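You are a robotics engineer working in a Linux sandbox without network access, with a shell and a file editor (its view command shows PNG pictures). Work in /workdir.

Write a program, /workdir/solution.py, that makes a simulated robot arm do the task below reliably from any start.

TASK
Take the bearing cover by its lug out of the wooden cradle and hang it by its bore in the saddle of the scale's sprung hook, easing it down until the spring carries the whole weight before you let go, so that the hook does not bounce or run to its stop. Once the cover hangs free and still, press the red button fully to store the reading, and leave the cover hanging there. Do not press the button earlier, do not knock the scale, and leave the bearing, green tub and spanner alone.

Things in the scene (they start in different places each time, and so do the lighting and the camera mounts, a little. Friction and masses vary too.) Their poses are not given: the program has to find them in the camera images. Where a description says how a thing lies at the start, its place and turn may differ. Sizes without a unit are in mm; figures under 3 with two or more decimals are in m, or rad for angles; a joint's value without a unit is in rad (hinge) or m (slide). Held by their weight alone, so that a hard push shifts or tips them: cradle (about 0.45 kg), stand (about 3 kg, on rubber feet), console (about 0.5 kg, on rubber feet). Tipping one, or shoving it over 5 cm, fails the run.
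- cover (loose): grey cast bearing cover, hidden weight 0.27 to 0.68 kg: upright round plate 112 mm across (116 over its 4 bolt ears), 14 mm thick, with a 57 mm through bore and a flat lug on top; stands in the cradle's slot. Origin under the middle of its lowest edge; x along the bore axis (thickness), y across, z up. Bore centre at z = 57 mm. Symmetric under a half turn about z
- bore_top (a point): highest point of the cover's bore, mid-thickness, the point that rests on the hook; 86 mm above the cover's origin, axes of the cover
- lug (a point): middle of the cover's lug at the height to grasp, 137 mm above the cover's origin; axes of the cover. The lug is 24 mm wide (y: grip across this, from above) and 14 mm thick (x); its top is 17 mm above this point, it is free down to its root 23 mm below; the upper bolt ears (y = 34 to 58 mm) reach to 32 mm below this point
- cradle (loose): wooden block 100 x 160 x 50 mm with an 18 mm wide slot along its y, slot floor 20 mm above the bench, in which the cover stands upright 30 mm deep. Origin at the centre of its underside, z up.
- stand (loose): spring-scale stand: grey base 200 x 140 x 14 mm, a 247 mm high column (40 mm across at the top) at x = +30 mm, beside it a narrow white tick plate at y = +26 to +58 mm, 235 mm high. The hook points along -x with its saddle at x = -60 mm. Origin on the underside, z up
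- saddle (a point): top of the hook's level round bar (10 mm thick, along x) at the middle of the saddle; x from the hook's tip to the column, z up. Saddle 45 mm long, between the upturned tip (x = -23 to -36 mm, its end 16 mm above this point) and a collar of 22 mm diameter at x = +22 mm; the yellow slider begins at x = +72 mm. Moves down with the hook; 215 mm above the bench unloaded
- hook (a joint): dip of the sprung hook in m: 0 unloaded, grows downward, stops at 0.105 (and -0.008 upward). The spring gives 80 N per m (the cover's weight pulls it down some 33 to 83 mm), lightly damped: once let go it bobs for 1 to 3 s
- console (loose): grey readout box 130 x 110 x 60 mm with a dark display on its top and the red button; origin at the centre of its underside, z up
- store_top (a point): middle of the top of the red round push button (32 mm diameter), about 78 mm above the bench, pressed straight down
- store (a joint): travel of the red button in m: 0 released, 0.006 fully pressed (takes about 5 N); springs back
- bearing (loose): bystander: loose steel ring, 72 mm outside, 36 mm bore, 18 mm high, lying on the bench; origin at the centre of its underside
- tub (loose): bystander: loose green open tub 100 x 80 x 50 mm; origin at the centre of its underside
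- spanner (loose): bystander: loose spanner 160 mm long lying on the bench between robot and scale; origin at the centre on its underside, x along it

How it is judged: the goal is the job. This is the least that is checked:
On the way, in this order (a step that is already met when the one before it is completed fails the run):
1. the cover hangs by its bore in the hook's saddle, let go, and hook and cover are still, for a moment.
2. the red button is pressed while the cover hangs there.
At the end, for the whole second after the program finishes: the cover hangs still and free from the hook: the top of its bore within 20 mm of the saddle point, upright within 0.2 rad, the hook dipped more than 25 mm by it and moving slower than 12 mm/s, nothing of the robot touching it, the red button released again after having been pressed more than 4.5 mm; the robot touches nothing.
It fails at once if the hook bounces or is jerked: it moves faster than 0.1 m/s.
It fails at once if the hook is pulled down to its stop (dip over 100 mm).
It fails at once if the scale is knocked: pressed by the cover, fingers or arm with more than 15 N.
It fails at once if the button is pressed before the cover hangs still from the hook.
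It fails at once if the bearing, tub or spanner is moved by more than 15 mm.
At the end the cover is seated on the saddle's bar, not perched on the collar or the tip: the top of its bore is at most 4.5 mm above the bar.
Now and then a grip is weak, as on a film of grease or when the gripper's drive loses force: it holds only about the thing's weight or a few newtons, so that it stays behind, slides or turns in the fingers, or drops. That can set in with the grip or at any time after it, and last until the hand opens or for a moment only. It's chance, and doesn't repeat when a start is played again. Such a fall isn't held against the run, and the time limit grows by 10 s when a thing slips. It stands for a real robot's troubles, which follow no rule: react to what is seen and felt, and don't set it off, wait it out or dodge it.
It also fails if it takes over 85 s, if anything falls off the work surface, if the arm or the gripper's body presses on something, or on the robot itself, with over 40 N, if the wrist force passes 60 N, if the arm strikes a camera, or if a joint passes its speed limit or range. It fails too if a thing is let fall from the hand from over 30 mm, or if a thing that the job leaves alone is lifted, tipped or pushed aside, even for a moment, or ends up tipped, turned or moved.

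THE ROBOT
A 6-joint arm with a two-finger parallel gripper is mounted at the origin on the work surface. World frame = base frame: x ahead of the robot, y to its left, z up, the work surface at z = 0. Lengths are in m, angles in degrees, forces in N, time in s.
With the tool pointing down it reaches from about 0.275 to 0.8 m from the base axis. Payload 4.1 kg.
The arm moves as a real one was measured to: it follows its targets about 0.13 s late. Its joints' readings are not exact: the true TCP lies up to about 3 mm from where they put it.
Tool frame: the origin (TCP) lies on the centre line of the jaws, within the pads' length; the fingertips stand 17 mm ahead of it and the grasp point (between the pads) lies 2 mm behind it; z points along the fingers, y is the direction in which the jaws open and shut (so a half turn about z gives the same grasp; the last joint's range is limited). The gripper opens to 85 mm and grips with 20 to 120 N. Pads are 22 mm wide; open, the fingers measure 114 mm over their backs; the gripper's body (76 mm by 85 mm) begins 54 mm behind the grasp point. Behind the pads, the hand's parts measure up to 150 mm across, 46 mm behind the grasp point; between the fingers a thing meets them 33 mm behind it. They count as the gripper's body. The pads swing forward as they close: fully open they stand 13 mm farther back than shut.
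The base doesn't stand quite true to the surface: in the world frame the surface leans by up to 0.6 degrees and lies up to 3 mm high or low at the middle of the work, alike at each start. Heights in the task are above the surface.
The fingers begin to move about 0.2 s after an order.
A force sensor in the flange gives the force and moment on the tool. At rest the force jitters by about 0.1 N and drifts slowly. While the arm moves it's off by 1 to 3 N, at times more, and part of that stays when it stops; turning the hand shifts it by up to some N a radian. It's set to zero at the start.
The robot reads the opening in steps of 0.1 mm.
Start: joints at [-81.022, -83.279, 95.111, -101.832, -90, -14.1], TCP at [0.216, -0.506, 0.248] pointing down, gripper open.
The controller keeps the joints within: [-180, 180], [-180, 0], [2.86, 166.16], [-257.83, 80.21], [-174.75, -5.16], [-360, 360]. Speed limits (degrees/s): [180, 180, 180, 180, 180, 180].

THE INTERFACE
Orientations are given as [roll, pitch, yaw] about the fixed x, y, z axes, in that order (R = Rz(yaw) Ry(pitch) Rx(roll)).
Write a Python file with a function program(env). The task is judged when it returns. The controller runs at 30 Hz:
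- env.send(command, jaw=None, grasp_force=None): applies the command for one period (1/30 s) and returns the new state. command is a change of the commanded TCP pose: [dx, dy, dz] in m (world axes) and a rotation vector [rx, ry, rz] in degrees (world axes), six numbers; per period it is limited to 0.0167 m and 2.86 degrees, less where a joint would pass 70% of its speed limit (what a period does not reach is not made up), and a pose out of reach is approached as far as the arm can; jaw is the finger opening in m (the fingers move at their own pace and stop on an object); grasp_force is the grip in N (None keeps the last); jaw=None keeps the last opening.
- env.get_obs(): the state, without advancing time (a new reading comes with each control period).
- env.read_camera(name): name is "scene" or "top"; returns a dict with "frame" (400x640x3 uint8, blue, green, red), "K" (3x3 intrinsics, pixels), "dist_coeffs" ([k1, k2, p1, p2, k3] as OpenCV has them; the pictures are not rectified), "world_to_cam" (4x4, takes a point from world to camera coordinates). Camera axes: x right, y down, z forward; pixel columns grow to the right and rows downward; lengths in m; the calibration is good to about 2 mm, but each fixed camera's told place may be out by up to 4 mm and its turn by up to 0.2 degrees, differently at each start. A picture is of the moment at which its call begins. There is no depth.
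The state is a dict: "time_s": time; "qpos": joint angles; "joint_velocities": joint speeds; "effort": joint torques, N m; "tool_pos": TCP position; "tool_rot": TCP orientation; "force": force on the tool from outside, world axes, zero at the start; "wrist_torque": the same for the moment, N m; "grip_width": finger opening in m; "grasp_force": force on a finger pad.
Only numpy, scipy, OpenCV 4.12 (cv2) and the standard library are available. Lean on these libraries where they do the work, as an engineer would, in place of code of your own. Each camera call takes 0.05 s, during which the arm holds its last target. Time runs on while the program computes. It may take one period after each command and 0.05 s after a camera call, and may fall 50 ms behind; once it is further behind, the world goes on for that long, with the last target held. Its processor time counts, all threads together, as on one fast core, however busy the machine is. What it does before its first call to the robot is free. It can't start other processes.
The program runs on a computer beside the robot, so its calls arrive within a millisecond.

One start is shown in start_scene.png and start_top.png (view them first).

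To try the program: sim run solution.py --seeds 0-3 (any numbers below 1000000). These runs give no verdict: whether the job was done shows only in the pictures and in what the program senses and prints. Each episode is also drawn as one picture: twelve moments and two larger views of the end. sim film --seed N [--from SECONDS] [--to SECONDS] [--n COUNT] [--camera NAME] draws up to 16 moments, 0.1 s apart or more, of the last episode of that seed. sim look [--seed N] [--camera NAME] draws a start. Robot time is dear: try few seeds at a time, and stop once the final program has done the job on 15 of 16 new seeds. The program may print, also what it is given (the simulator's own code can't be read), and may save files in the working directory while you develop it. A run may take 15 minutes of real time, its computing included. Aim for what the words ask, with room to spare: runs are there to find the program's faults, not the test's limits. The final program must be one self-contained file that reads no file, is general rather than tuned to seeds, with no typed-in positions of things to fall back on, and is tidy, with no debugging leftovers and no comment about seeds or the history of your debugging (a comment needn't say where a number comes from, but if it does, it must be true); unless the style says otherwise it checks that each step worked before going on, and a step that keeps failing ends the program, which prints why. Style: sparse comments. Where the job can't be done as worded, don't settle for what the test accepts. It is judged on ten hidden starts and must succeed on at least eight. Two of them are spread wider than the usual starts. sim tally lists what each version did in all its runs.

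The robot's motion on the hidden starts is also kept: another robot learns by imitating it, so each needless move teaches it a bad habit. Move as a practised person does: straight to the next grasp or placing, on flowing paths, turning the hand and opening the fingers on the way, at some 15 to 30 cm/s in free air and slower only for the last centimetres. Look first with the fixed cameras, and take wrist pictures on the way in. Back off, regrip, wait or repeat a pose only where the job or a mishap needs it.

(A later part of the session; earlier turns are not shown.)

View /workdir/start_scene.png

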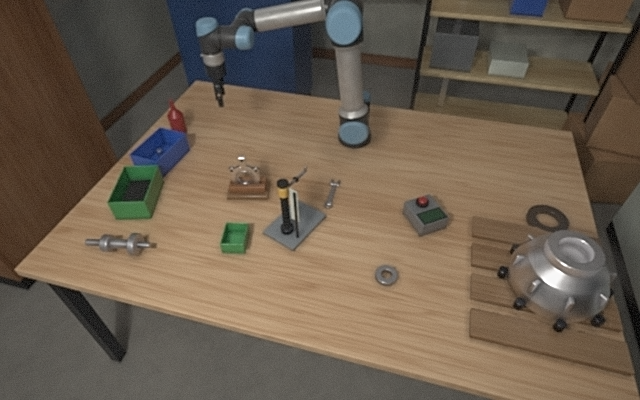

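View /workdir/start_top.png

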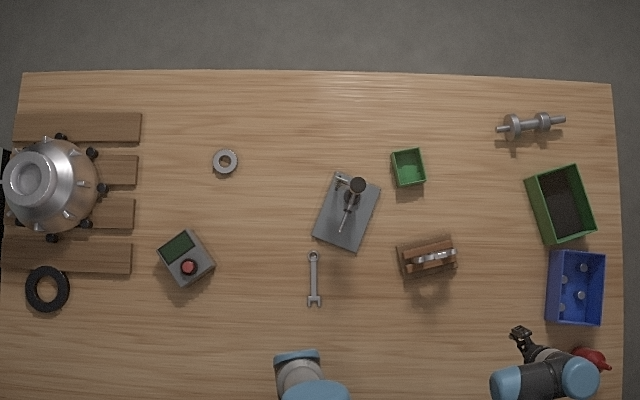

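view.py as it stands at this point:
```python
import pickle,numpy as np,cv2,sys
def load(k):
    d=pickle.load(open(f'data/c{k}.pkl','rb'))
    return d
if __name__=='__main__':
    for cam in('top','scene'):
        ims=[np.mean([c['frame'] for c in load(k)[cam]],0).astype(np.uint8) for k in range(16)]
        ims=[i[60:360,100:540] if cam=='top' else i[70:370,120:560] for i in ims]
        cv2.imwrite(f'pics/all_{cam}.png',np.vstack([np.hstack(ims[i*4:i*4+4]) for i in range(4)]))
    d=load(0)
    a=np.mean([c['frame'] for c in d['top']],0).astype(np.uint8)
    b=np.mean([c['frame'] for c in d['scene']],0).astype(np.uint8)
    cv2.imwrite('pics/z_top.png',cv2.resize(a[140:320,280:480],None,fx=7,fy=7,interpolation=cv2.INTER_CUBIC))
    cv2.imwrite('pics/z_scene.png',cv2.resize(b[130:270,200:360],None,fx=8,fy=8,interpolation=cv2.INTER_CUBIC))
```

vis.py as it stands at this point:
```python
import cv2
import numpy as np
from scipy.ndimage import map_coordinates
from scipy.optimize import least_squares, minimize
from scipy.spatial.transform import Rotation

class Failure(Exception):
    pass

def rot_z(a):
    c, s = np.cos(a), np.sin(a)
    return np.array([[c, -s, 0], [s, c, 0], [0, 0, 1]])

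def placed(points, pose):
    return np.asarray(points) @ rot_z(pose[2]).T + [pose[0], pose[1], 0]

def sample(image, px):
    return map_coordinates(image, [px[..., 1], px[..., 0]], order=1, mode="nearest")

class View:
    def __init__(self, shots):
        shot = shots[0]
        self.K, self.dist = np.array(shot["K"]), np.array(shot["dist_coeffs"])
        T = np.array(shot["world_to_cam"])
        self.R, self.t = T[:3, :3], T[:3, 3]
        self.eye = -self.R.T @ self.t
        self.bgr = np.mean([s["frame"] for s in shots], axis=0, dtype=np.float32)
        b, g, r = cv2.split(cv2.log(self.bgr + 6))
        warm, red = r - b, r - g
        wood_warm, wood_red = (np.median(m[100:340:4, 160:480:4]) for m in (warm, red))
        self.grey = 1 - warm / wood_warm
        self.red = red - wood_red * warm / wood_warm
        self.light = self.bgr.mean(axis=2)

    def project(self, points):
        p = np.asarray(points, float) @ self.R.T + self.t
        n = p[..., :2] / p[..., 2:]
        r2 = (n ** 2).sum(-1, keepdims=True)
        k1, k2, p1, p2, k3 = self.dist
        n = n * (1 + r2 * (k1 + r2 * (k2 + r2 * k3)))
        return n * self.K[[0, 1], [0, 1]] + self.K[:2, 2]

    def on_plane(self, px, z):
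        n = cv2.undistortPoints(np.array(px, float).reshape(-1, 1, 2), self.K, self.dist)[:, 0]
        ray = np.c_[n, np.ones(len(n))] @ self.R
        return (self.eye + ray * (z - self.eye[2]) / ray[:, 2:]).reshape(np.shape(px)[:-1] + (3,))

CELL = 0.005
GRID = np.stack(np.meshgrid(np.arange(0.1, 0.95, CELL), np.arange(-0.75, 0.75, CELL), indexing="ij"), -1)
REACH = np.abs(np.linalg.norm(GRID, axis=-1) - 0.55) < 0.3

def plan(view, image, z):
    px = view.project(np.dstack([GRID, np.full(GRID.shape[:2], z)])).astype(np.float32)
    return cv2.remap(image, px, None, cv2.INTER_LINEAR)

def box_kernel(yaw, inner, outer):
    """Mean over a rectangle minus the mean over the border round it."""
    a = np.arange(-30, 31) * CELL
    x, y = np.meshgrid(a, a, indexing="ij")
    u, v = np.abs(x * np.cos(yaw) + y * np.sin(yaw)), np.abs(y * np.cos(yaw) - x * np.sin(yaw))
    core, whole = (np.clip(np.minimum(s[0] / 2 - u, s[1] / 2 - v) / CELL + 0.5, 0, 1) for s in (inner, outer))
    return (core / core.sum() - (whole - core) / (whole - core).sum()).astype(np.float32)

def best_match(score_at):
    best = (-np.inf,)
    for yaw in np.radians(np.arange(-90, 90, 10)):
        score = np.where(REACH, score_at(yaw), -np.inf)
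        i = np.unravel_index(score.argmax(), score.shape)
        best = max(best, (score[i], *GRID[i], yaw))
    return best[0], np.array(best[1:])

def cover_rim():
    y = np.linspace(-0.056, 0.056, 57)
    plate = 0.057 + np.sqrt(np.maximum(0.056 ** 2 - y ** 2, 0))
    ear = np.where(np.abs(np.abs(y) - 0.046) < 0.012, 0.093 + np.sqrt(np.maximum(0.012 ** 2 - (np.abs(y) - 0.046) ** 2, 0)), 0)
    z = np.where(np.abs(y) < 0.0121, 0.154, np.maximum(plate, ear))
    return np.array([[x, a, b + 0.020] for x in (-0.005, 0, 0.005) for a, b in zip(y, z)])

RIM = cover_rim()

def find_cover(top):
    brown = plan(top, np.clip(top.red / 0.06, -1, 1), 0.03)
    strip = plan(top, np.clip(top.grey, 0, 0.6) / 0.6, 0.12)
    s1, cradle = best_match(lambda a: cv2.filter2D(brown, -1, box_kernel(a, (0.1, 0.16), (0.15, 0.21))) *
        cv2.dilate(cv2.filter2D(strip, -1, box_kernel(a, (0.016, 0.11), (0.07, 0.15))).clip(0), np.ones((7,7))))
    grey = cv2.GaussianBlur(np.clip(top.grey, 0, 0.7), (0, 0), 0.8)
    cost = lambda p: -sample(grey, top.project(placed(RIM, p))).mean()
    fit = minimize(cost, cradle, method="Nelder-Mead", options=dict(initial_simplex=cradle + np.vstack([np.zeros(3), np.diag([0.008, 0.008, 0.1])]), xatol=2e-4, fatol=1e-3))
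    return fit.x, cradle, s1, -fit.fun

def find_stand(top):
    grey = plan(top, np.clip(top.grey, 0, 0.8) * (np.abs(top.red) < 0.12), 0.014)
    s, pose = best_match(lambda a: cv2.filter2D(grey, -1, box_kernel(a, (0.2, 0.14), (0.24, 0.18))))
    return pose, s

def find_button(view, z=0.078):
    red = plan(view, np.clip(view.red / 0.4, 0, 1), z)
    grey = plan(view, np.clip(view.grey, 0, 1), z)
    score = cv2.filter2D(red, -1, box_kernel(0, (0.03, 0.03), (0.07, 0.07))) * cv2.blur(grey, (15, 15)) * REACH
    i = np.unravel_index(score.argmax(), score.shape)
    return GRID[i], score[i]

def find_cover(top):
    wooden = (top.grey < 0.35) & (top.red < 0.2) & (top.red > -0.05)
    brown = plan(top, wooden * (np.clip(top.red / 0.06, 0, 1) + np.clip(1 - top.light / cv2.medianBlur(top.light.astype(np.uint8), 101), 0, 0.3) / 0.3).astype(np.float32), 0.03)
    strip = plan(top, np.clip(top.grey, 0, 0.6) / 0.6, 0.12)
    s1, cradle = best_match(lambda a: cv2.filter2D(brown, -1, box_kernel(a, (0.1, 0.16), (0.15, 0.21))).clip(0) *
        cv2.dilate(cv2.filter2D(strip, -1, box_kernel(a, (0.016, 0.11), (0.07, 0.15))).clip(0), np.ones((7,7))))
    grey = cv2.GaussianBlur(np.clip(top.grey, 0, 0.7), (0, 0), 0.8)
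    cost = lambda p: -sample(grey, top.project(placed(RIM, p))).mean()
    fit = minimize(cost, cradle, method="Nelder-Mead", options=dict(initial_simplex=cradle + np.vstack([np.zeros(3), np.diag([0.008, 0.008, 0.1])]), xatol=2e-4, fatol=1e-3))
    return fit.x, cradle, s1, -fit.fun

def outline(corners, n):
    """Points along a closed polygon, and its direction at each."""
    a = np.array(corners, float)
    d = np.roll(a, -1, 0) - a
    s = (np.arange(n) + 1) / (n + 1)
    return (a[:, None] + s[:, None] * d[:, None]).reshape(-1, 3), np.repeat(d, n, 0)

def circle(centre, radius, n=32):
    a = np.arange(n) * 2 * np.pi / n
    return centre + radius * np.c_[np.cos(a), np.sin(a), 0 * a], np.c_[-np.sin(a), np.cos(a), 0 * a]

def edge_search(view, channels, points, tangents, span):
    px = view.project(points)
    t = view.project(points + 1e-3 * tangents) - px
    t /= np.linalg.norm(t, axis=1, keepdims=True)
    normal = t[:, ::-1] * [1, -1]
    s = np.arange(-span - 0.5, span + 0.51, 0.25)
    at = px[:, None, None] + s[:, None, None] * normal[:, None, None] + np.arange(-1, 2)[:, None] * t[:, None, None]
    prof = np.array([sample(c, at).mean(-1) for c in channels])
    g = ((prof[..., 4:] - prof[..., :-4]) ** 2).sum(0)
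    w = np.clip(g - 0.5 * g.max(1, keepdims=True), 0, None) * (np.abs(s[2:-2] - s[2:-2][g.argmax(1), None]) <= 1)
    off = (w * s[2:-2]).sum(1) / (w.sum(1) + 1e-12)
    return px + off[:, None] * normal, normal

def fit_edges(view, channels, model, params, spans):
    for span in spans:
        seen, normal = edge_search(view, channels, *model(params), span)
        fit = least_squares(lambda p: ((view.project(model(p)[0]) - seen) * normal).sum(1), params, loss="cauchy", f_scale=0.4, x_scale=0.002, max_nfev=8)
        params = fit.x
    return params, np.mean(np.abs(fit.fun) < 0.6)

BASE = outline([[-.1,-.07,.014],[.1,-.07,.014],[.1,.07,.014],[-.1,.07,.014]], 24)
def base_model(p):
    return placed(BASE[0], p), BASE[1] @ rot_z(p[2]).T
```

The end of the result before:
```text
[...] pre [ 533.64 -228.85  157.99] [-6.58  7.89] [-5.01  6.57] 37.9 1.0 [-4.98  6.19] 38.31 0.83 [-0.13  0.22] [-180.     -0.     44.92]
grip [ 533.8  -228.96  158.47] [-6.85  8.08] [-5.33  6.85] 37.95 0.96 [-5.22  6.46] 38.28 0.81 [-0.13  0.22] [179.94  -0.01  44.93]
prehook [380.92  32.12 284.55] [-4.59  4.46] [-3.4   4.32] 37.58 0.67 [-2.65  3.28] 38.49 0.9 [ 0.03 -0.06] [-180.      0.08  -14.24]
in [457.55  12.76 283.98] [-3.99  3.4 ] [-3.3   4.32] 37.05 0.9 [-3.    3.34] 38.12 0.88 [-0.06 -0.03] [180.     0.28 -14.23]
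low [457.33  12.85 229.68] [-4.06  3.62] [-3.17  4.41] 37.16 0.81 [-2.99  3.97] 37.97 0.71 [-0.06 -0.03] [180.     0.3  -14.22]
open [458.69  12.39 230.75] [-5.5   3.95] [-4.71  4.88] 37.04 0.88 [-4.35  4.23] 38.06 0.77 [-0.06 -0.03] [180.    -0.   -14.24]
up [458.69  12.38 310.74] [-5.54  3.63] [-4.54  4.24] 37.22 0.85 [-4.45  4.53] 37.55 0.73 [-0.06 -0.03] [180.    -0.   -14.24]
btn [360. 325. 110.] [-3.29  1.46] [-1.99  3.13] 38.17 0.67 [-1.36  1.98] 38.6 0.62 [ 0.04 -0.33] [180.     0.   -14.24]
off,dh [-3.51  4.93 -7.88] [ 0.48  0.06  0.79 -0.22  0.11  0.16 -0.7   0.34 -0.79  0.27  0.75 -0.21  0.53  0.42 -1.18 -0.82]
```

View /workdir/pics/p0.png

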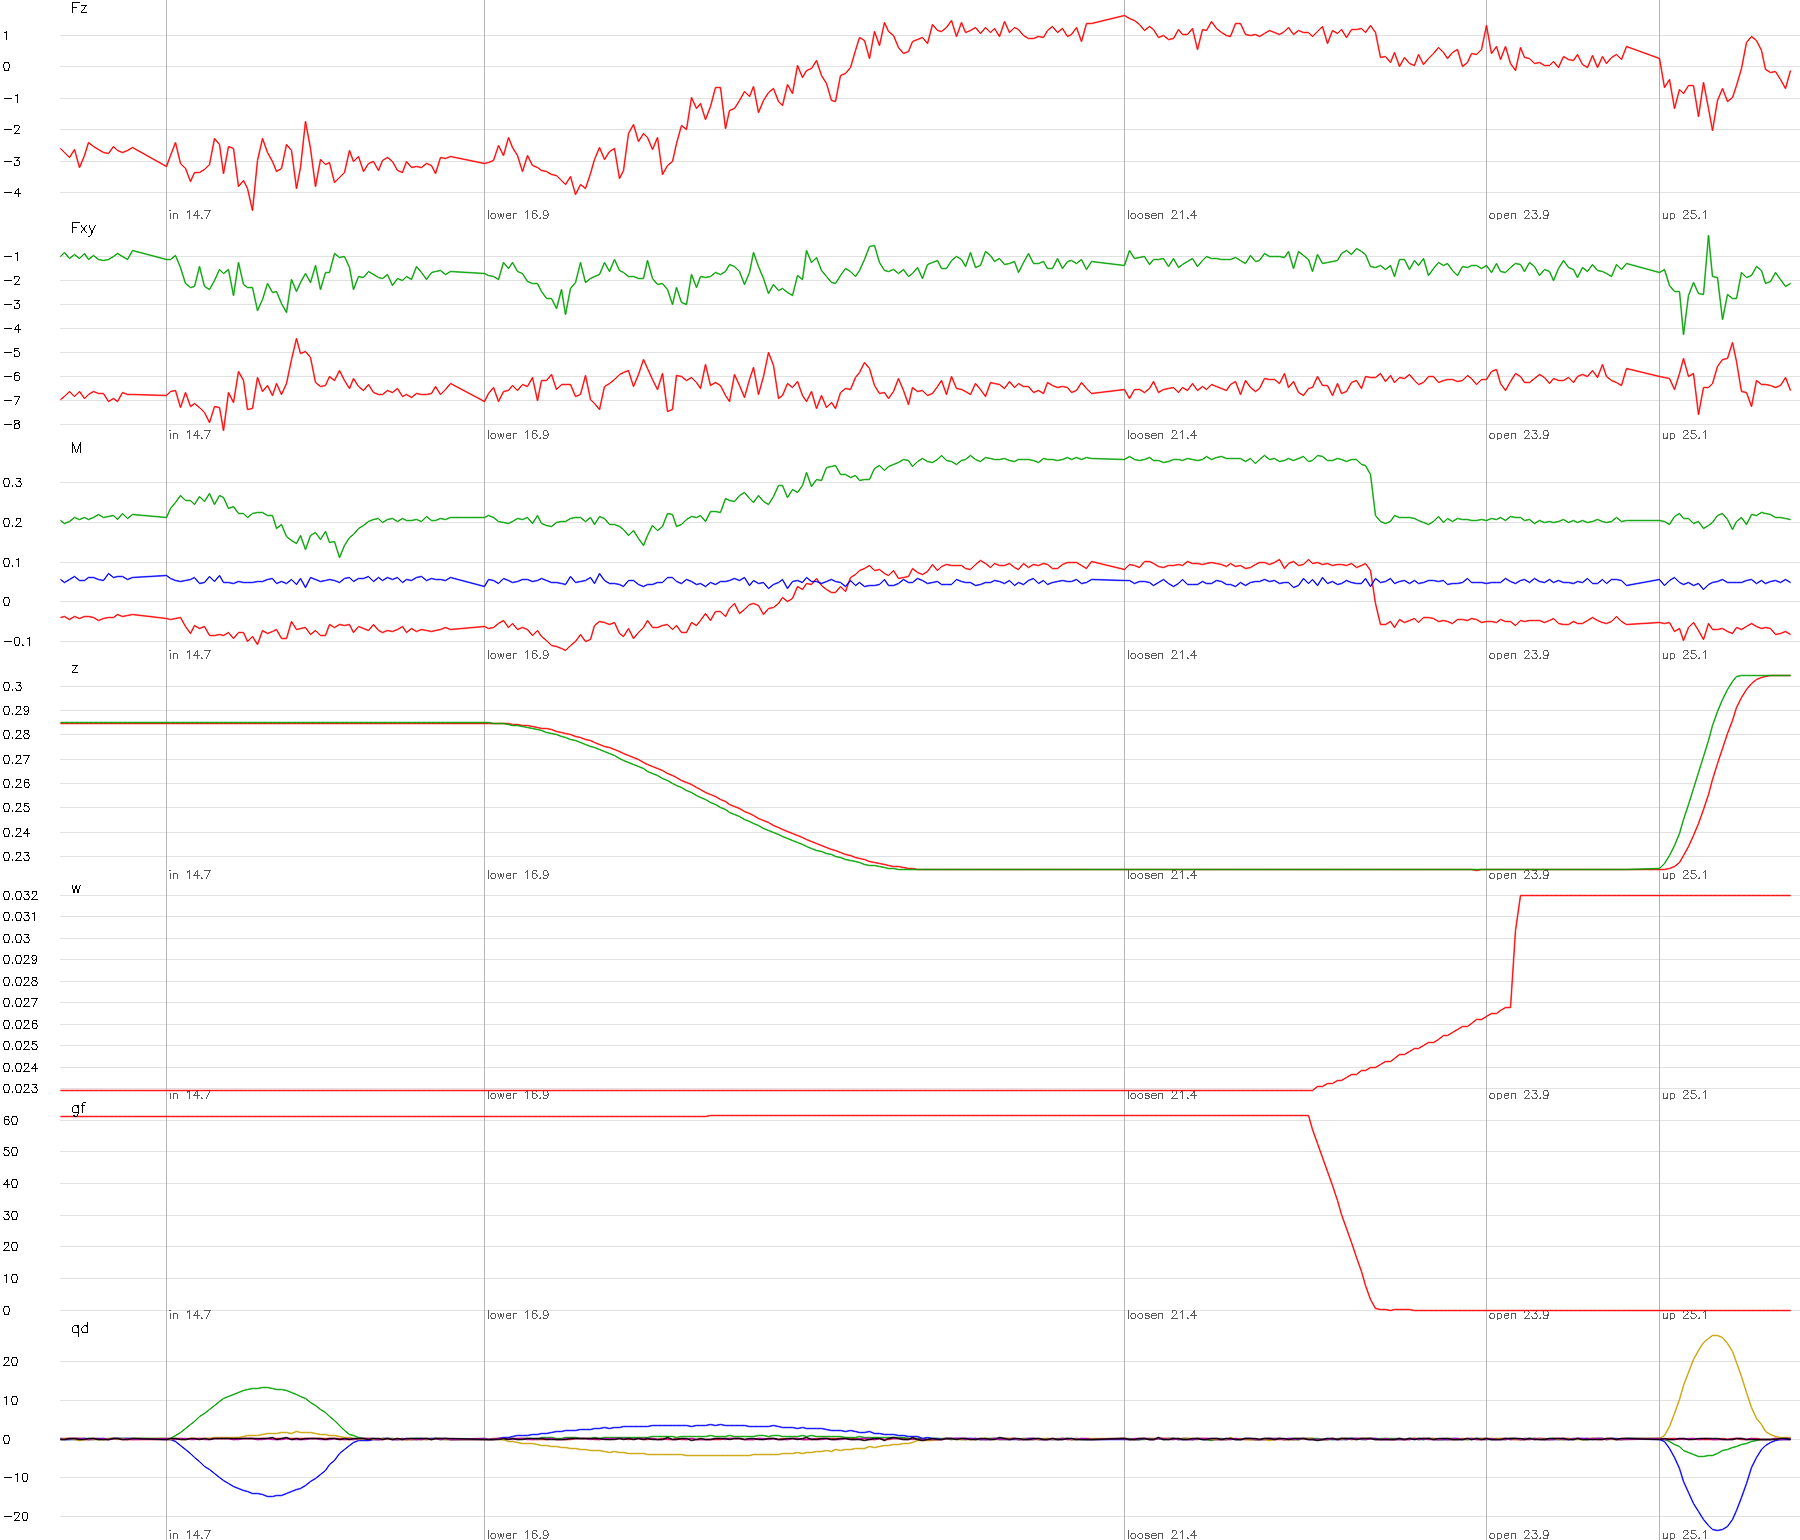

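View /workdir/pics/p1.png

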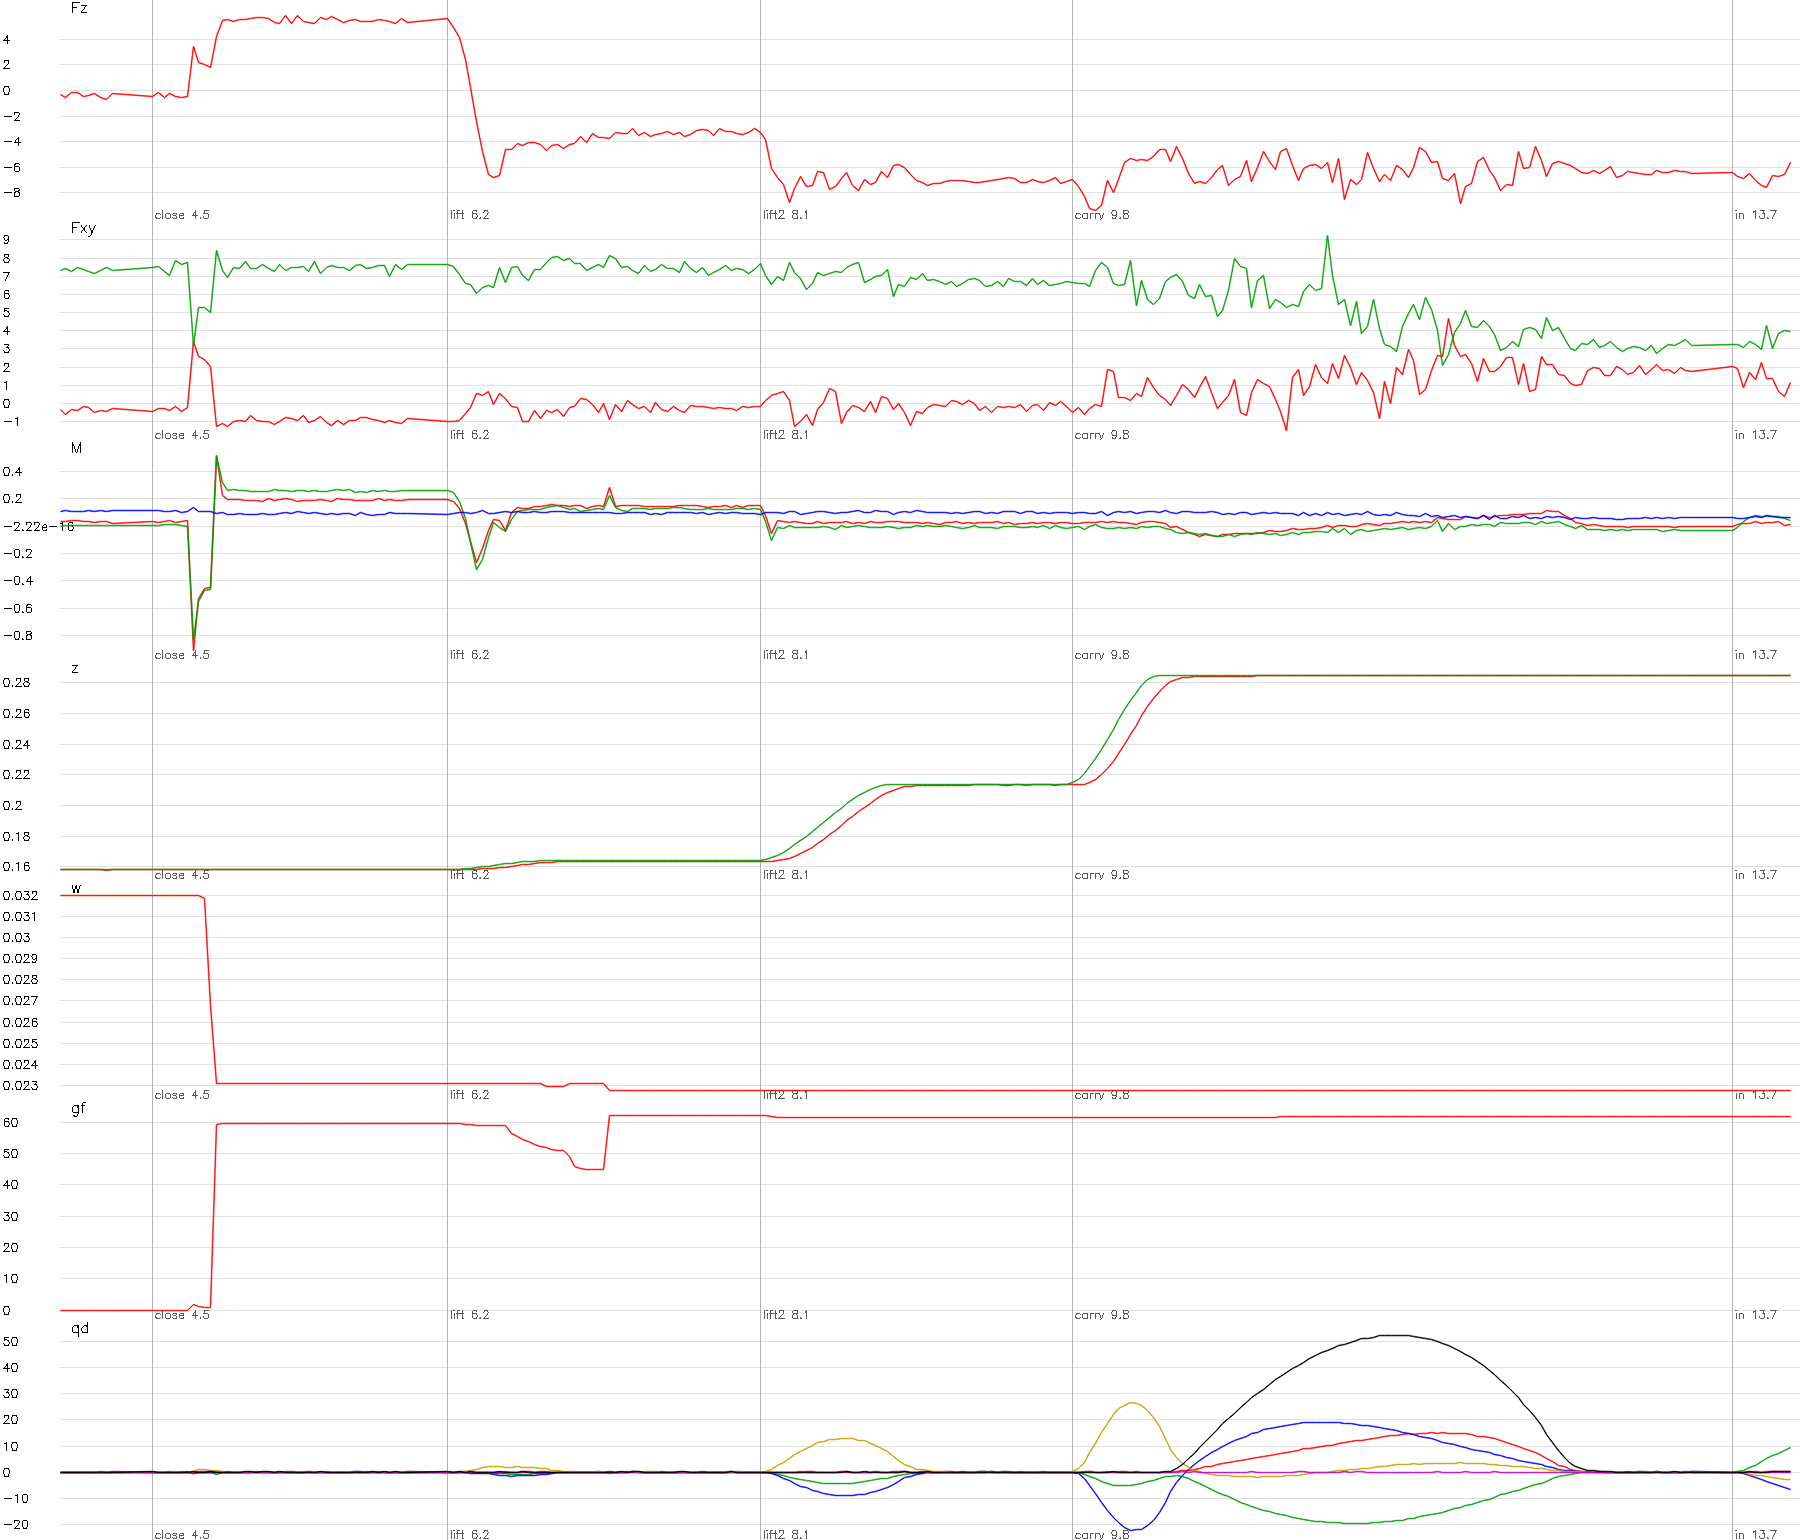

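```bash
cd /workdir; cat > t4.py <<'E'
import pickle,sys,itertools,numpy as np
np.set_printoptions(suppress=True,linewidth=200,precision=3)
for f in sys.argv[1:]:
    log,pics=pickle.load(open(f,'rb'))[:2]
    for tag,g in itertools.groupby(log,lambda l:l['tag']):
        g=list(g); F=np.array([l['force'] for l in g]); print(tag,len(g),F[:,2].mean().round(2),F[-12:,2].mean().round(2),round(g[-1]['grasp_force'],3),g[-1]['grip_width'],(g[-1]['tool_pos']-g[-1]['cmd'])*1e3)
    print([(round(l['jaw']*1e3,2),round(l['grip_width']*1e3,2),round(l['grasp_force'],2)) for l in log if l['tag']=='loosen'][36:62])
    print([(round(l['tool_pos'][2]*1e3,1),round(l['grasp_force'],3)) for l in log if l['tag']=='lower'][::5])
    print([(round(l['tool_pos'][2]*1e3,1).item(),round(l['force'][2],1).item()) for l in log if l['tag'] in('press','off')][24:62])
    print([(round(l['grip_width']*1e3,1),round(l['grasp_force'],1)) for l in log if l['tag']=='close'][:16])
E
python3 t4.py logs/e0.pkl logs/e1.pkl | sed 's/np.float64//g'
```

```text
go 155 -0.4 -0.89 0.0 0.050024 [-0.071 -0.037  5.811]
pre 24 -0.05 -0.02 0.0 0.050024 [-0.001 -0.002 -0.001]
close 45 1.48 1.96 61.811 0.02294 [ 0.08  -0.108  0.11 ]
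lift 54 -2.93 -3.38 61.198 0.02294 [-0.139 -0.049 -0.235]
lift2 54 -3.7 -4.12 61.199 0.02294 [-0.122 -0.044 -0.251]
carry 82 -3.2 -2.68 61.202 0.02294 [-0.096 -0.001 -0.242]
in 60 -3.09 -3.13 61.206 0.02294 [-0.091 -0.002 -0.281]
lower 127 -0.8 1.11 61.655 0.02294 [-0.021  0.056  0.035]
loosen 75 0.88 0.37 0.0 0.026195999999999997 [-0.002 -0.    -0.002]
open 30 0.28 0.24 0.0 0.050024 [ 0.003 -0.     0.004]
up 182 -0.21 0.17 0.0 0.0 [-0.004 -0.002 -0.   ]
press 49 1.66 4.94 5.983 -0.0 [ 0.061 -0.106  1.793]
off 21 1.96 0.04 0.0 0.0 [ 0.031 -0.021 -0.049]
[(23.04, 22.94, 61.66), (23.14, 22.94, 61.66), (23.24, 22.94, 61.42), (23.34, 22.94, 57.14), (23.44, 23.09, 52.66), (23.54, 23.09, 48.19), (23.64, 23.24, 43.71), (23.74, 23.24, 39.24), (23.84, 23.38, 34.76), (23.94, 23.38, 30.27), (24.04, 23.53, 25.77), (24.14, 23.68, 21.27), (24.24, 23.68, 16.76), (24.34, 23.83, 12.24), (24.44, 23.83, 7.72), (24.54, 23.98, 3.24), (24.64, 23.98, 0.38), (24.74, 24.12, 0.13), (24.84, 24.27, 0.0), (24.94, 24.27, 0.0), (25.04, 24.42, 0.04), (25.14, 24.57, 0.0), (25.24, 24.57, 0.01), (25.34, 24.72, 0.02), (25.44, 24.86, 0.0), (25.54, 24.86, 0.0)]
[((284.7), 61.206), ((284.5), 61.205), ((283.5), 61.205), ((281.5), 61.206), ((278.8), 61.206), ((275.4), 61.205), ((271.4), 61.205), ((267.1), 61.227), ((262.4), 61.273), ((257.5), 61.322), ((252.6), 61.372), ((247.7), 61.423), ((243.0), 61.47), ((238.6), 61.515), ((234.5), 61.556), ((231.1), 61.591), ((228.2), 61.619), ((226.1), 61.64), ((224.9), 61.652), ((224.6), 61.655), ((224.6), 61.655), ((224.6), 61.655), ((224.6), 61.656), ((224.6), 61.655), ((224.6), 61.655), ((224.6), 61.656)]
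[(101.4, -0.1), (101.0, 0.7), (100.6, 0.2), (100.2, 0.1), (99.8, 0.4), (99.4, -0.4), (99.0, 0.3), (98.6, 0.3), (98.2, 2.0), (97.9, 2.7), (97.5, 2.5), (97.1, 2.6), (96.7, 3.2), (96.3, 4.2), (96.0, 3.5), (95.6, 3.5), (95.2, 3.5), (94.8, 3.7), (94.4, 4.0), (94.0, 4.8), (93.7, 4.8), (93.3, 4.5), (92.9, 5.4), (92.5, 5.7), (92.2, 11.8), (92.1, 16.4), (92.1, 16.7), (92.4, 6.5), (93.3, 2.9), (95.4, 1.2), (98.6, -0.1), (102.7, -0.5), (107.6, -1.7), (113.1, -0.7), (118.8, 0.0), (124.2, 0.2), (129.1, 1.2), (133.2, 0.3)]
[(50.0, 0.0), (50.0, 0.0), (50.0, 0.0), (50.0, 0.0), (50.0, 0.0), (50.0, 0.0), (46.5, 0.0), (41.7, 0.0), (36.7, 0.0), (31.8, 0.0), (26.8, 0.5), (22.9, 61.9), (22.9, 61.8), (22.9, 61.8), (22.9, 61.8), (22.9, 61.8)]
go 96 0.09 -0.25 0.0 0.050024 [-0.07   0.051  5.817]
pre 24 -0.5 -0.37 0.0 0.050024 [ 0.004  0.012 -0.01 ]
close 45 4.27 5.43 59.729 0.023087999999999997 [ 0.167 -0.103  0.47 ]
lift 54 -3.16 -3.23 62.091 0.022792 [-0.167  0.151 -0.342]
lift2 54 -6.91 -7.05 61.637 0.022792 [-0.235  0.177 -0.643]
carry 108 -6.34 -6.41 61.668 0.022792 [-0.229  0.064 -0.454]
in 60 -5.91 -5.79 61.736 0.022792 [-1.14   0.385 -1.025]
lower 117 -3.81 -3.84 61.929 0.022792 [-1.354  0.468 -1.067]
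loosen 75 -3.27 0.32 0.0 0.026047999999999998 [-0.     0.007 -0.006]
open 30 0.35 0.4 0.0 0.050024 [ 0.001  0.006 -0.002]
up 167 0.05 0.34 0.0 0.0 [-0.003  0.003 -0.003]
press 55 1.5 4.83 6.447 0.0 [0.069 0.04  1.62 ]
off 21 2.54 0.2 0.0 0.0 [ 0.031  0.02  -0.075]
[(22.89, 22.79, 53.31), (22.99, 22.79, 53.31), (23.09, 22.79, 53.31), (23.19, 22.79, 52.04), (23.29, 22.94, 48.57), (23.39, 22.94, 44.89), (23.49, 23.09, 41.18), (23.59, 23.09, 37.47), (23.69, 23.24, 33.75), (23.79, 23.24, 30.03), (23.89, 23.38, 26.3), (23.99, 23.53, 22.56), (24.09, 23.53, 18.82), (24.19, 23.68, 15.07), (24.29, 23.68, 11.32), (24.39, 23.83, 7.55), (24.49, 23.83, 4.25), (24.59, 23.98, 1.43), (24.69, 24.12, 0.0), (24.79, 24.12, 0.0), (24.89, 24.27, 0.0), (24.99, 24.42, 0.0), (25.09, 24.42, 0.0), (25.19, 24.57, 0.0), (25.29, 24.72, 0.0), (25.39, 24.72, 0.0)]
[((284.0), 61.735), ((283.7), 61.742), ((282.6), 61.756), ((280.4), 61.78), ((277.4), 61.81), ((273.7), 61.85), ((269.4), 61.895), ((264.7), 61.942), ((259.8), 61.994), ((254.8), 62.047), ((249.8), 62.097), ((245.1), 62.143), ((240.7), 62.188), ((236.9), 61.999), ((233.8), 61.924), ((231.4), 61.926), ((230.1), 61.927), ((229.7), 61.926), ((229.7), 61.927), ((229.7), 61.928), ((229.7), 61.928), ((229.7), 61.929), ((229.7), 61.929), ((229.7), 61.928)]
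[(101.4, 0.0), (101.0, 0.1), (100.6, 0.2), (100.2, 0.2), (99.8, 0.4), (99.4, 0.8), (99.0, 0.8), (98.6, 0.9), (98.2, 0.3), (97.8, 0.5), (97.4, 0.2), (97.0, 0.8), (96.6, 0.6), (96.2, 0.7), (95.8, 2.3), (95.4, 1.7), (95.0, 2.0), (94.7, 2.5), (94.3, 2.3), (93.9, 2.3), (93.5, 2.5), (93.1, 3.0), (92.7, 3.3), (92.3, 3.8), (91.9, 4.4), (91.5, 4.4), (91.1, 4.8), (90.7, 4.7), (90.4, 5.2), (90.0, 5.4), (89.6, 14.0), (89.4, 20.3), (89.4, 21.6), (89.8, 10.1), (90.7, 3.4), (92.9, 1.0), (96.2, -1.4), (100.3, -1.7)]
[(50.0, 0.0), (50.0, 0.0), (50.0, 0.0), (50.0, 0.0), (50.0, 0.0), (50.0, 0.0), (46.5, 0.0), (41.7, 1.7), (36.7, 1.1), (31.8, 0.9), (26.8, 0.9), (23.1, 59.3), (23.1, 59.7), (23.1, 59.7), (23.1, 59.7), (23.1, 59.7)]
```

```bash
cd /workdir; cat > solution.py <<'E'
"""Hang the bearing cover on the spring scale's hook, then store the reading."""
import cv2
import numpy as np
from scipy.ndimage import map_coordinates
from scipy.optimize import least_squares, minimize
from scipy.spatial.transform import Rotation

DT = 1 / 30
SPRING = 80.0
SLOT_FLOOR = 0.020
SADDLE_Z, COLUMN_Z, BUTTON_Z = 0.215, 0.247, 0.078
GRIP_HEIGHT = 0.139       # TCP above the cover's origin
BORE_TOP = 0.086
WRIST_CAP = 0.293, 0.0375  # blue cap on the tool axis: height above the TCP, radius
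OPEN, GRIP_FORCE = 0.05, 60
FAST = 0.28


class Failure(Exception):
    pass


class Mishap(Exception):
    pass


def rot_z(a):
    return Rotation.from_euler("z", a).as_matrix()


def placed(points, pose):
    return np.asarray(points) @ rot_z(pose[2]).T + [pose[0], pose[1], 0]


def half_turn_near(yaw, near):
    return near + (yaw - near + np.pi / 2) % np.pi - np.pi / 2


def closest_on(a, b, point):
    s = np.clip((point - a) @ (b - a) / max((b - a) @ (b - a), 1e-9), 0, 1)
    return a + s * (b - a)


# ---------------------------------------------------------------- vision

def sample(image, px):
    return map_coordinates(image, [px[..., 1], px[..., 0]], order=1, mode="nearest")


class View:
    def __init__(self, env, name, frames=1):
        shots = [env.read_camera(name) for _ in range(frames)]
        self.K, self.dist = np.array(shots[0]["K"]), np.array(shots[0]["dist_coeffs"])
        T = np.array(shots[0]["world_to_cam"])
        self.R, self.t = T[:3, :3], T[:3, 3]
        self.eye = -self.R.T @ self.t
        self.bgr = np.mean([s["frame"] for s in shots], axis=0, dtype=np.float32)
        b, g, r = cv2.split(cv2.log(self.bgr + 6))
        warm, red = r - b, r - g
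        wood_warm, wood_red = (np.median(m[100:340:4, 160:480:4]) for m in (warm, red))
        self.grey = 1 - warm / wood_warm
        self.red = red - wood_red * warm / wood_warm
        self.light = (b + g + r) / 3

    def project(self, points):
        p = np.asarray(points, float) @ self.R.T + self.t
        n = p[..., :2] / p[..., 2:]
        r2 = (n ** 2).sum(-1, keepdims=True)
        k1, k2, _, _, k3 = self.dist
        return n * (1 + r2 * (k1 + r2 * (k2 + r2 * k3))) * np.diag(self.K)[:2] + self.K[:2, 2]


CELL = 0.005
GRID = np.stack(np.meshgrid(np.arange(0.1, 0.95, CELL), np.arange(-0.7, 0.7, CELL), indexing="ij"), -1)
IN_REACH = np.abs(np.linalg.norm(GRID, axis=-1) - 0.55) < 0.3


def plan_view(view, image, z):
    px = view.project(np.dstack([GRID, np.full(GRID.shape[:2], z)]))
    return cv2.remap(image.astype(np.float32), px.astype(np.float32), None, cv2.INTER_LINEAR)


def box_contrast(plan, yaw, inner, outer):
    """Mean over a turned rectangle less the mean over the border round it."""
    x, y = np.mgrid[-30:31, -30:31] * CELL
    u, v = np.abs(x * np.cos(yaw) + y * np.sin(yaw)), np.abs(y * np.cos(yaw) - x * np.sin(yaw))
    core, whole = (np.clip(np.minimum(a / 2 - u, b / 2 - v) / CELL + 0.5, 0, 1) for a, b in (inner, outer))
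    return cv2.filter2D(plan, -1, core / core.sum() - (whole - core) / (whole - core).sum()).clip(0)


def best_match(score_at, step=12, turn=180):
    best = (-np.inf,)
    for yaw in np.radians(np.arange(-turn / 2, turn / 2, step)):
        score = score_at(yaw) * IN_REACH
        i = np.unravel_index(score.argmax(), score.shape)
        best = max(best, (score[i], *GRID[i], yaw))
    return best[0], np.array(best[1:])


def circle(centre, radius, angles=np.linspace(0, 2 * np.pi, 32, endpoint=False)):
    c, s = np.cos(angles), np.sin(angles)
    return centre + radius * np.c_[c, s, 0 * c], np.c_[-s, c, 0 * c]


def fit_edges(view, channels, model, params, spans):
    """Fit model(params) -> (points, tangents) to the image edges; also gives the share that fits."""
    for span in spans:
        points, tangents = model(params)
        px = view.project(points)
        along = view.project(points + 1e-3 * tangents) - px
        along /= np.linalg.norm(along, axis=1, keepdims=True)
        normal = along[:, ::-1] * [1, -1]
        s = np.arange(-span - 0.5, span + 0.51, 0.25)
        at = px[:, None, None] + s[:, None, None] * normal[:, None, None] + np.c_[-1:2] * along[:, None, None]
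        profile = np.array([sample(c, at).mean(-1) for c in channels])
        edge, s = ((profile[..., 4:] - profile[..., :-4]) ** 2).sum(0), s[2:-2]
        peak = (edge - edge.max(1, keepdims=True) / 2).clip(0) * (np.abs(s - s[edge.argmax(1), None]) <= 1)
        seen = px + normal * (peak @ s / (peak.sum(1) + 1e-12))[:, None]
        fit = least_squares(lambda p: ((view.project(model(p)[0]) - seen) * normal).sum(1), params,
                            loss="cauchy", f_scale=0.4, x_scale=0.002, max_nfev=8)
        params = fit.x
    return params, np.mean(np.abs(fit.fun) < 1)


def cover_rim():
    y = np.linspace(-0.056, 0.056, 57)
    plate = 0.057 + np.sqrt((0.056 ** 2 - y ** 2).clip(0))
    ear = 0.093 + np.sqrt((0.012 ** 2 - (np.abs(y) - 0.046) ** 2).clip(0))
    z = np.select([np.abs(y) < 0.0121, np.abs(y) > 0.034], [0.154, ear], plate)
    return np.vstack([np.c_[np.full_like(y, x), y, z] for x in (-0.005, 0, 0.005)])


RIM = cover_rim()


def fit_rim(top, guess, floor):
    grey = cv2.GaussianBlur(top.grey.clip(0, 0.7), (0, 0), 0.8)
    simplex = guess + np.vstack([np.zeros(3), np.diag([0.008, 0.008, 0.1])])
    fit = minimize(lambda p: -sample(grey, top.project(placed(RIM + [0, 0, floor], p))).mean(), guess,
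                   method="Nelder-Mead", options=dict(initial_simplex=simplex, xatol=2e-4, fatol=1e-3))
    return fit.x, -fit.fun


def find_cover_in_cradle(top):
    wood = (top.grey < 0.35) & (top.red < 0.2) & (top.red > -0.05)
    bench = cv2.medianBlur((top.light * 40).astype(np.uint8), 101) / 40
    brown = plan_view(top, wood * ((top.red / 0.06).clip(0, 1) + ((bench - top.light) / 0.3).clip(0, 1)), 0.03)
    grey = plan_view(top, (top.grey / 0.6).clip(0, 1), 0.12)
    score, guess = best_match(lambda a: box_contrast(brown, a, (0.1, 0.16), (0.15, 0.21)) * cv2.dilate(
        box_contrast(grey, a, (0.016, 0.11), (0.07, 0.15)), np.ones((7, 7))))
    pose, greyness = fit_rim(top, guess, SLOT_FLOOR)
    return pose if score > 0.15 and greyness > 0.35 else None


def base_outline(pose):
    corners = placed([[-0.1, -0.07, 0.014], [0.1, -0.07, 0.014], [0.1, 0.07, 0.014], [-0.1, 0.07, 0.014]], pose)
    sides = np.roll(corners, -1, 0) - corners
    points = corners[:, None] + np.linspace(0.04, 0.96, 24)[:, None] * sides[:, None]
    return points.reshape(-1, 3), np.repeat(sides, 24, 0)


def fit_column_cap(view, guess, span):
    channels = [cv2.GaussianBlur(view.light, (0, 0), 0.5), 0.6 * view.grey]
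    return fit_edges(view, channels, lambda p: circle([*p, COLUMN_Z], 0.02), guess, [span, 2, 1.5])


def find_saddle(top):
    """Place and turn of the saddle: the turn from the base, the place from the column's cap."""
    grey = plan_view(top, top.grey.clip(0, 0.8) * (np.abs(top.red) < 0.12), 0.014)
    score, base = best_match(lambda a: box_contrast(grey, a, (0.2, 0.14), (0.24, 0.18)))
    base, _ = fit_edges(top, [top.grey], base_outline, base, [6, 3])
    base, share = fit_edges(top, [top.light, 0.6 * top.grey], base_outline, base, [2, 1.5])
    if score < 0.35 or share < 0.4:
        raise Failure("the scale is not to be seen")
    cap_at = lambda pose, r: placed(circle([0.045, 0, COLUMN_Z], r)[0], pose)
    base = min((base, base + [0, 0, np.pi]), key=lambda p: sample(top.light, top.project(cap_at(p, 0.014))).mean())
    expected = cap_at(base, 0)[0, :2]
    cap, share = fit_column_cap(top, expected, 3)
    if share < 0.5 or np.linalg.norm(cap - expected) > 0.006:
        cap = expected
    return np.r_[placed([-0.09, 0, 0], [*cap, base[2]])[:2], base[2]]


def find_button(top):
    red = plan_view(top, (top.red / 0.4).clip(0, 1), BUTTON_Z)
    console = cv2.blur(plan_view(top, top.grey.clip(0, 1) * (top.grey < 1.5), BUTTON_Z), (15, 15))
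    score, guess = best_match(lambda a: box_contrast(red, a, (0.03, 0.03), (0.07, 0.07)) * console, step=180)
    place, share = fit_edges(top, [top.bgr[..., 2] - top.bgr[..., 1]], lambda p: circle([*p, BUTTON_Z], 0.016),
                             guess[:2], [3, 2])
    if score < 0.12 or share < 0.5:
        raise Failure("the red button is not to be seen")
    return place


def camera_offset(top, obs):
    """Where the top camera sees the tool axis, less where the robot reports it; None if not seen."""
    centre = obs["tool_pos"] - WRIST_CAP[0] * Rotation.from_euler("xyz", obs["tool_rot"], degrees=True).apply([0, 0, 1])
    away = centre - top.eye
    arc = np.arctan2(away[1], away[0]) + np.linspace(-2, 2, 36)
    blue = top.bgr[..., 0] - top.bgr[..., 2]
    offset, share = fit_edges(top, [blue.clip(-15)], lambda p: circle(centre + [*p, 0], WRIST_CAP[1], arc),
                              np.zeros(2), [8, 3, 2])
    return offset if share > 0.7 and np.linalg.norm(offset) < 0.016 else None


# ---------------------------------------------------------------- motion

class Arm:
    """Moves the pose [x, y, z, yaw, pitch] by smooth strokes, which blend where they overlap."""

    def __init__(self, env):
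        self.env, self.obs = env, env.get_obs()
        self.pose = np.r_[self.obs["tool_pos"], np.radians(self.obs["tool_rot"][2]), 0]
        self.goal, self.velocity = self.pose.copy(), np.zeros(5)
        self.strokes, self.clock = [], 0.0
        self.jaw, self.watch, self.fz = OPEN, None, []

    @staticmethod
    def progress(t, cruise, ramp):
        def integral(t):
            u = np.clip(t / ramp, 0, 1)
            return ramp * (u ** 3 - u ** 4 / 2) + max(t - ramp, 0)
        return (integral(t) - integral(t - cruise)) / cruise

    def tick(self):
        self.clock += DT
        self.strokes = [s for s in self.strokes if self.clock < sum(s[:3])]
        pose = self.goal - sum(d * (1 - self.progress(self.clock - t0, c, r)) for t0, c, r, d in self.strokes)
        old, new = (Rotation.from_euler("ZY", p[3:]) for p in (self.pose, pose))
        command = np.r_[pose[:3] - self.pose[:3], (new * old.inv()).as_rotvec(degrees=True)]
        self.obs = self.env.send(command, jaw=self.jaw, grasp_force=GRIP_FORCE)
        self.velocity, self.pose = (pose - self.pose) / DT, pose
        self.fz.append(self.obs["force"][2])
        if self.watch:
            self.watch()

    def run(self, seconds):
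        for _ in range(round(seconds / DT)):
            self.tick()

    def start(self, delta, speed, ramp=0.5):
        """Add a stroke; returns the time after which it begins to slow down."""
        delta = np.r_[delta, np.zeros(5 - len(delta))]
        cruise = max(np.linalg.norm(delta[:3]) / speed, np.abs(delta[3:]).max() / 1.1, 0.2)
        cruise = np.ceil(cruise / DT) * DT
        self.strokes.append((self.clock, cruise, ramp, delta))
        self.goal = self.goal + delta
        return cruise

    def go(self, target, speed=FAST, ramp=0.5):
        self.run(self.start(target - self.goal[:len(target)], speed, ramp))

    def finish(self):
        while self.strokes:
            self.tick()

    def brake(self, ramp=0.25):
        self.strokes = [(self.clock - ramp, ramp, ramp, self.velocity * ramp)]
        self.goal = self.pose + self.velocity * ramp / 2


class Job:
    def __init__(self, env):
        self.env = env
        self.top, self.scene = View(env, "top", 2), View(env, "scene", 2)
        self.saddle, self.button = find_saddle(self.top), find_button(self.top)
        self.axis = rot_z(self.saddle[2])[:, 0]
        self.offset = np.zeros(2)
        self.arm = Arm(env)

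    def register(self):
        """Measure the camera's offset from the robot anew and steer by the change."""
        offset = camera_offset(View(self.env, "top"), self.arm.obs)
        print("offset", offset)
        if offset is not None:
            self.arm.start(self.offset - offset, 0.04, 0.3)
            self.offset = offset

    def hook_distance(self, a, b):
        hook = placed([[x, 0, 0] for x in (-0.035, 0.03, 0.09)] + [[0.09, 0.05, 0]], self.saddle)[:, :2]
        return min(np.linalg.norm(closest_on(a, b, p) - p) for p in hook)

    def travel(self, xy, z, yaw):
        """Take the empty hand to a place, round the robot's base and over the scale."""
        arm = self.arm
        begin, end = arm.goal.copy(), np.r_[xy - self.offset, z, yaw, 0]
        share = np.linspace(0, 1, 41)
        line = begin + share[:, None] * (end - begin)
        radius = np.linalg.norm(line[:, :2], axis=1)
        low = np.array([p[2] < 0.29 and self.hook_distance(p[:2], p[:2]) < 0.13 for p in line])
        vias = {}
        if low[:-1].any():
            for i in np.flatnonzero(low[:-1])[[0, -1]]:
                vias[i] = line[i] + [0, 0, 0.295 - line[i, 2], 0, 0]
        i = radius.argmin()
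        if radius[i] < 0.31 and 0 < i < 40:
            via = vias.setdefault(i, line[i].copy())
            via[:2] *= 0.33 / radius[i]
        for i in sorted(vias):
            arm.go(vias[i])
        arm.go(end)

    def pick(self, cover, floor):
        arm = self.arm
        arm.jaw, arm.fz = OPEN, []
        self.travel(cover[:2], floor + GRIP_HEIGHT + 0.075, half_turn_near(cover[2], (arm.goal[3] + self.saddle[2]) / 2))
        arm.start([0, 0, -0.075], 0.11)
        arm.run(0.5)
        self.register()
        arm.finish()
        arm.jaw = 0
        arm.run(0.2)
        self.empty = np.mean(arm.fz)
        for _ in range(30):
            arm.tick()
            if arm.obs["grasp_force"] > GRIP_FORCE / 2:
                break
        arm.run(0.1)
        if not 0.02 < arm.obs["grip_width"] < 0.027:
            raise Mishap("the fingers did not close on the lug")

    def still_held(self):
        if self.arm.obs["grip_width"] < 0.018:
            raise Mishap("the cover slipped out of the fingers")

    def carry(self):
        arm = self.arm
        arm.watch = self.still_held
        height = SADDLE_Z + GRIP_HEIGHT - BORE_TOP + 0.036
        arm.start([0, 0, height - arm.goal[2]], 0.18)
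        arm.run(0.5)
        arm.fz = []
        yaw = half_turn_near(self.saddle[2], arm.goal[3])
        here = rot_z(-self.saddle[2])[:2, :2] @ (arm.goal[:2] + self.offset - self.saddle[:2])
        aim = lambda x, y: np.r_[placed([x, y, 0], self.saddle)[:2] - self.offset, height, yaw]
        if here[0] > -0.09:
            arm.go(aim(-0.09, np.sign(here[1]) * 0.08), 0.22)
        arm.go(aim(-0.08, 0), 0.2)
        arm.run(0.45)
        View(self.env, "scene")
        self.register()
        arm.go(aim(0, 0), 0.09, 0.4)
        arm.run(0.3)
        self.weight = self.empty - np.mean(arm.fz)
        print("W", self.weight)

    def lower(self):
        arm = self.arm
        self.register()
        dip = self.weight / SPRING
        arm.go(arm.goal[:3] - [0, 0, 0.036 + dip - 0.002], 0.045, 0.4)
        View(self.env, "scene")
        arm.finish()

    def let_go(self):
        """Ease the pad force to nothing, so that any weight left over slides on to the spring slowly."""
        arm = self.arm
        arm.watch = None
        stiffness, lag = 50e3, 7
        orders = [arm.obs["grip_width"] + 0.0002] * lag
        wanted = arm.obs["grasp_force"]
        while wanted > 0:
            wanted -= max(0.15 * (wanted - 1), 1.6 * DT)
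            slack = orders[-lag] + arm.obs["grasp_force"] / stiffness
            orders.append(max(orders[-1], slack - wanted / stiffness))
            arm.jaw = orders[-1]
            arm.tick()
        for gap in np.geomspace(2e-6, 0.002, 14).tolist() + np.linspace(0.0026, 0.009, 12).tolist():
            arm.jaw = orders[-1] + gap
            arm.tick()
        arm.jaw = 0.04
        arm.run(0.2)

    def press(self):
        arm = self.arm
        arm.start([0, 0, max(0.06, 0.0)], 0.15)
        arm.run(0.5)
        arm.jaw = 0
        self.travel(self.button, 0.19, arm.goal[3])
        arm.start([0, 0, 0.106 - 0.19], 0.15)
        arm.run(0.6)
        self.register()
        arm.finish()
        for _ in range(3):
            View(self.env, "scene")
            arm.run(0.067)
        rest = np.mean(arm.fz[-6:])
        arm.start([0, 0, -0.025], 0.012, 0.15)
        while arm.strokes and arm.obs["force"][2] - rest < 8:
            arm.tick()
        print("bottom", arm.obs["tool_pos"][2])
        arm.brake(0.07)
        arm.go(arm.goal[:3] + [0, 0, 0.04], 0.12, 0.3)
        arm.finish()
        arm.run(0.2)

    def run(self):
        cover = find_cover_in_cradle(self.top)
        print(cover, self.saddle, self.button)
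        self.pick(cover, SLOT_FLOOR)
        self.carry()
        self.lower()
        self.let_go()
        self.press()


def program(env):
    try:
        Job(env).run()
    except (Failure, Mishap) as why:
        print("Stopped:", why)
E
cat > harness.py <<'E'

import pickle as _pk, os as _os, sys as _sys
class _Env:
    def __init__(s,env): s.env=env; s.log=[]; s.pics=[]; s.cmd=np.array(env.get_obs()['tool_pos'])
    def tag(s):
        f=_sys._getframe(2)
        while f and not isinstance(f.f_locals.get('self'),Job): f=f.f_back
        return f.f_code.co_name if f else 'x'
    def get_obs(s): return s.env.get_obs()
    def send(s,c,jaw=None,grasp_force=None):
        t=s.tag(); jaw=HOOK(s,t,jaw)
        o=s.env.send(c,jaw=jaw,grasp_force=grasp_force); s.cmd=s.cmd+np.array(c[:3]); s.log.append(dict(o,cmd=s.cmd,jaw=jaw,tag=t)); return o
    def read_camera(s,n):
        o=s.env.get_obs(); r=s.env.read_camera(n); s.pics.append((s.tag(),n,o,r)); return r
def HOOK(s,tag,jaw): return jaw
_program=program
def program(env):
    e=_Env(env)
    try:
        _program(e)
        for n in('top','top','scene','scene'): e.read_camera(n)
    finally:
        k=len(_os.listdir('logs')); print('log',k)
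        _pk.dump((e.log,e.pics),open(f'logs/r{k}.pkl','wb'))
E
cat > t5.py <<'E'
from view import *
from solution import *
import time
class E:
    def __init__(s,d): s.d={k:list(v) for k,v in d.items() if k!='obs'}
    def read_camera(s,n): return s.d[n].pop()
np.set_printoptions(suppress=True,precision=4)
for k in range(16):
    e=E(load(k)); t=time.process_time(); top=View(e,'top',2); t1=time.process_time()
    print(k,find_cover_in_cradle(top),find_saddle(top),find_button(top),round(t1-t,3),round(time.process_time()-t,2))
E
python3 t5.py
```

```text
0 [ 0.4373  0.2806 -0.1013] [ 0.5728  0.0995 -0.0447] [ 0.5543 -0.2981] 0.008 0.16
1 [ 0.5337 -0.2289  0.7844] [ 0.4577  0.0106 -0.2441] [0.3551 0.3268] 0.005 0.15
2 [ 0.5594  0.2851 -0.4157] [0.5752 0.0117 0.6148] [ 0.5537 -0.244 ] 0.004 0.15
3 [ 0.3829 -0.3046 -0.0763] [ 0.5901  0.0002 -0.5697] [0.4418 0.2121] 0.003 0.16
4 [ 0.6248  0.2639 -0.2921] [ 0.6313 -0.0396  0.1211] [ 0.459  -0.3349] 0.005 0.16
5 [ 0.3885 -0.2393 -0.1152] [0.635  0.0566 0.0663] [0.4894 0.3111] 0.002 0.15
6 [ 0.4988  0.3529 -0.1355] [ 0.5207  0.1067 -0.1987] [ 0.3794 -0.2143] 0.004 0.16
7 [ 0.5184 -0.312  -0.3894] [0.4928 0.0779 0.5168] [0.3502 0.3626] 0.003 0.15
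8 [ 0.5817 -0.3051 -0.1799] [ 0.4894  0.165  -0.189 ] [0.5519 0.3251] 0.002 0.16
9 [0.4704 0.3446 0.5802] [ 0.5177 -0.0217 -0.2968] [ 0.4907 -0.2096] 0.004 0.16
10 [ 0.4728  0.1616 -0.6744] [ 0.6498  0.1097 -0.2578] [ 0.4015 -0.3262] 0.003 0.15
11 [ 0.5298  0.2656 -0.5021] [ 0.6181 -0.0491 -0.331 ] [ 0.5854 -0.2066] 0.004 0.16
12 [ 0.3671 -0.1997 -0.283 ] [0.594  0.0501 0.1829] [0.325 0.298] 0.003 0.16
13 [0.3889 0.3859 0.6183] [ 0.4696 -0.0818  0.1704] [ 0.4515 -0.3157] 0.005 0.17
14 [ 0.4615 -0.1895  0.0944] [ 0.6032 -0.049  -0.1167] [0.5616 0.3153] 0.004 0.16
15 [ 0.4452  0.2546 -0.6041] [ 0.5291 -0.0854 -0.5656] [ 0.4282 -0.2879] 0.005 0.17
```

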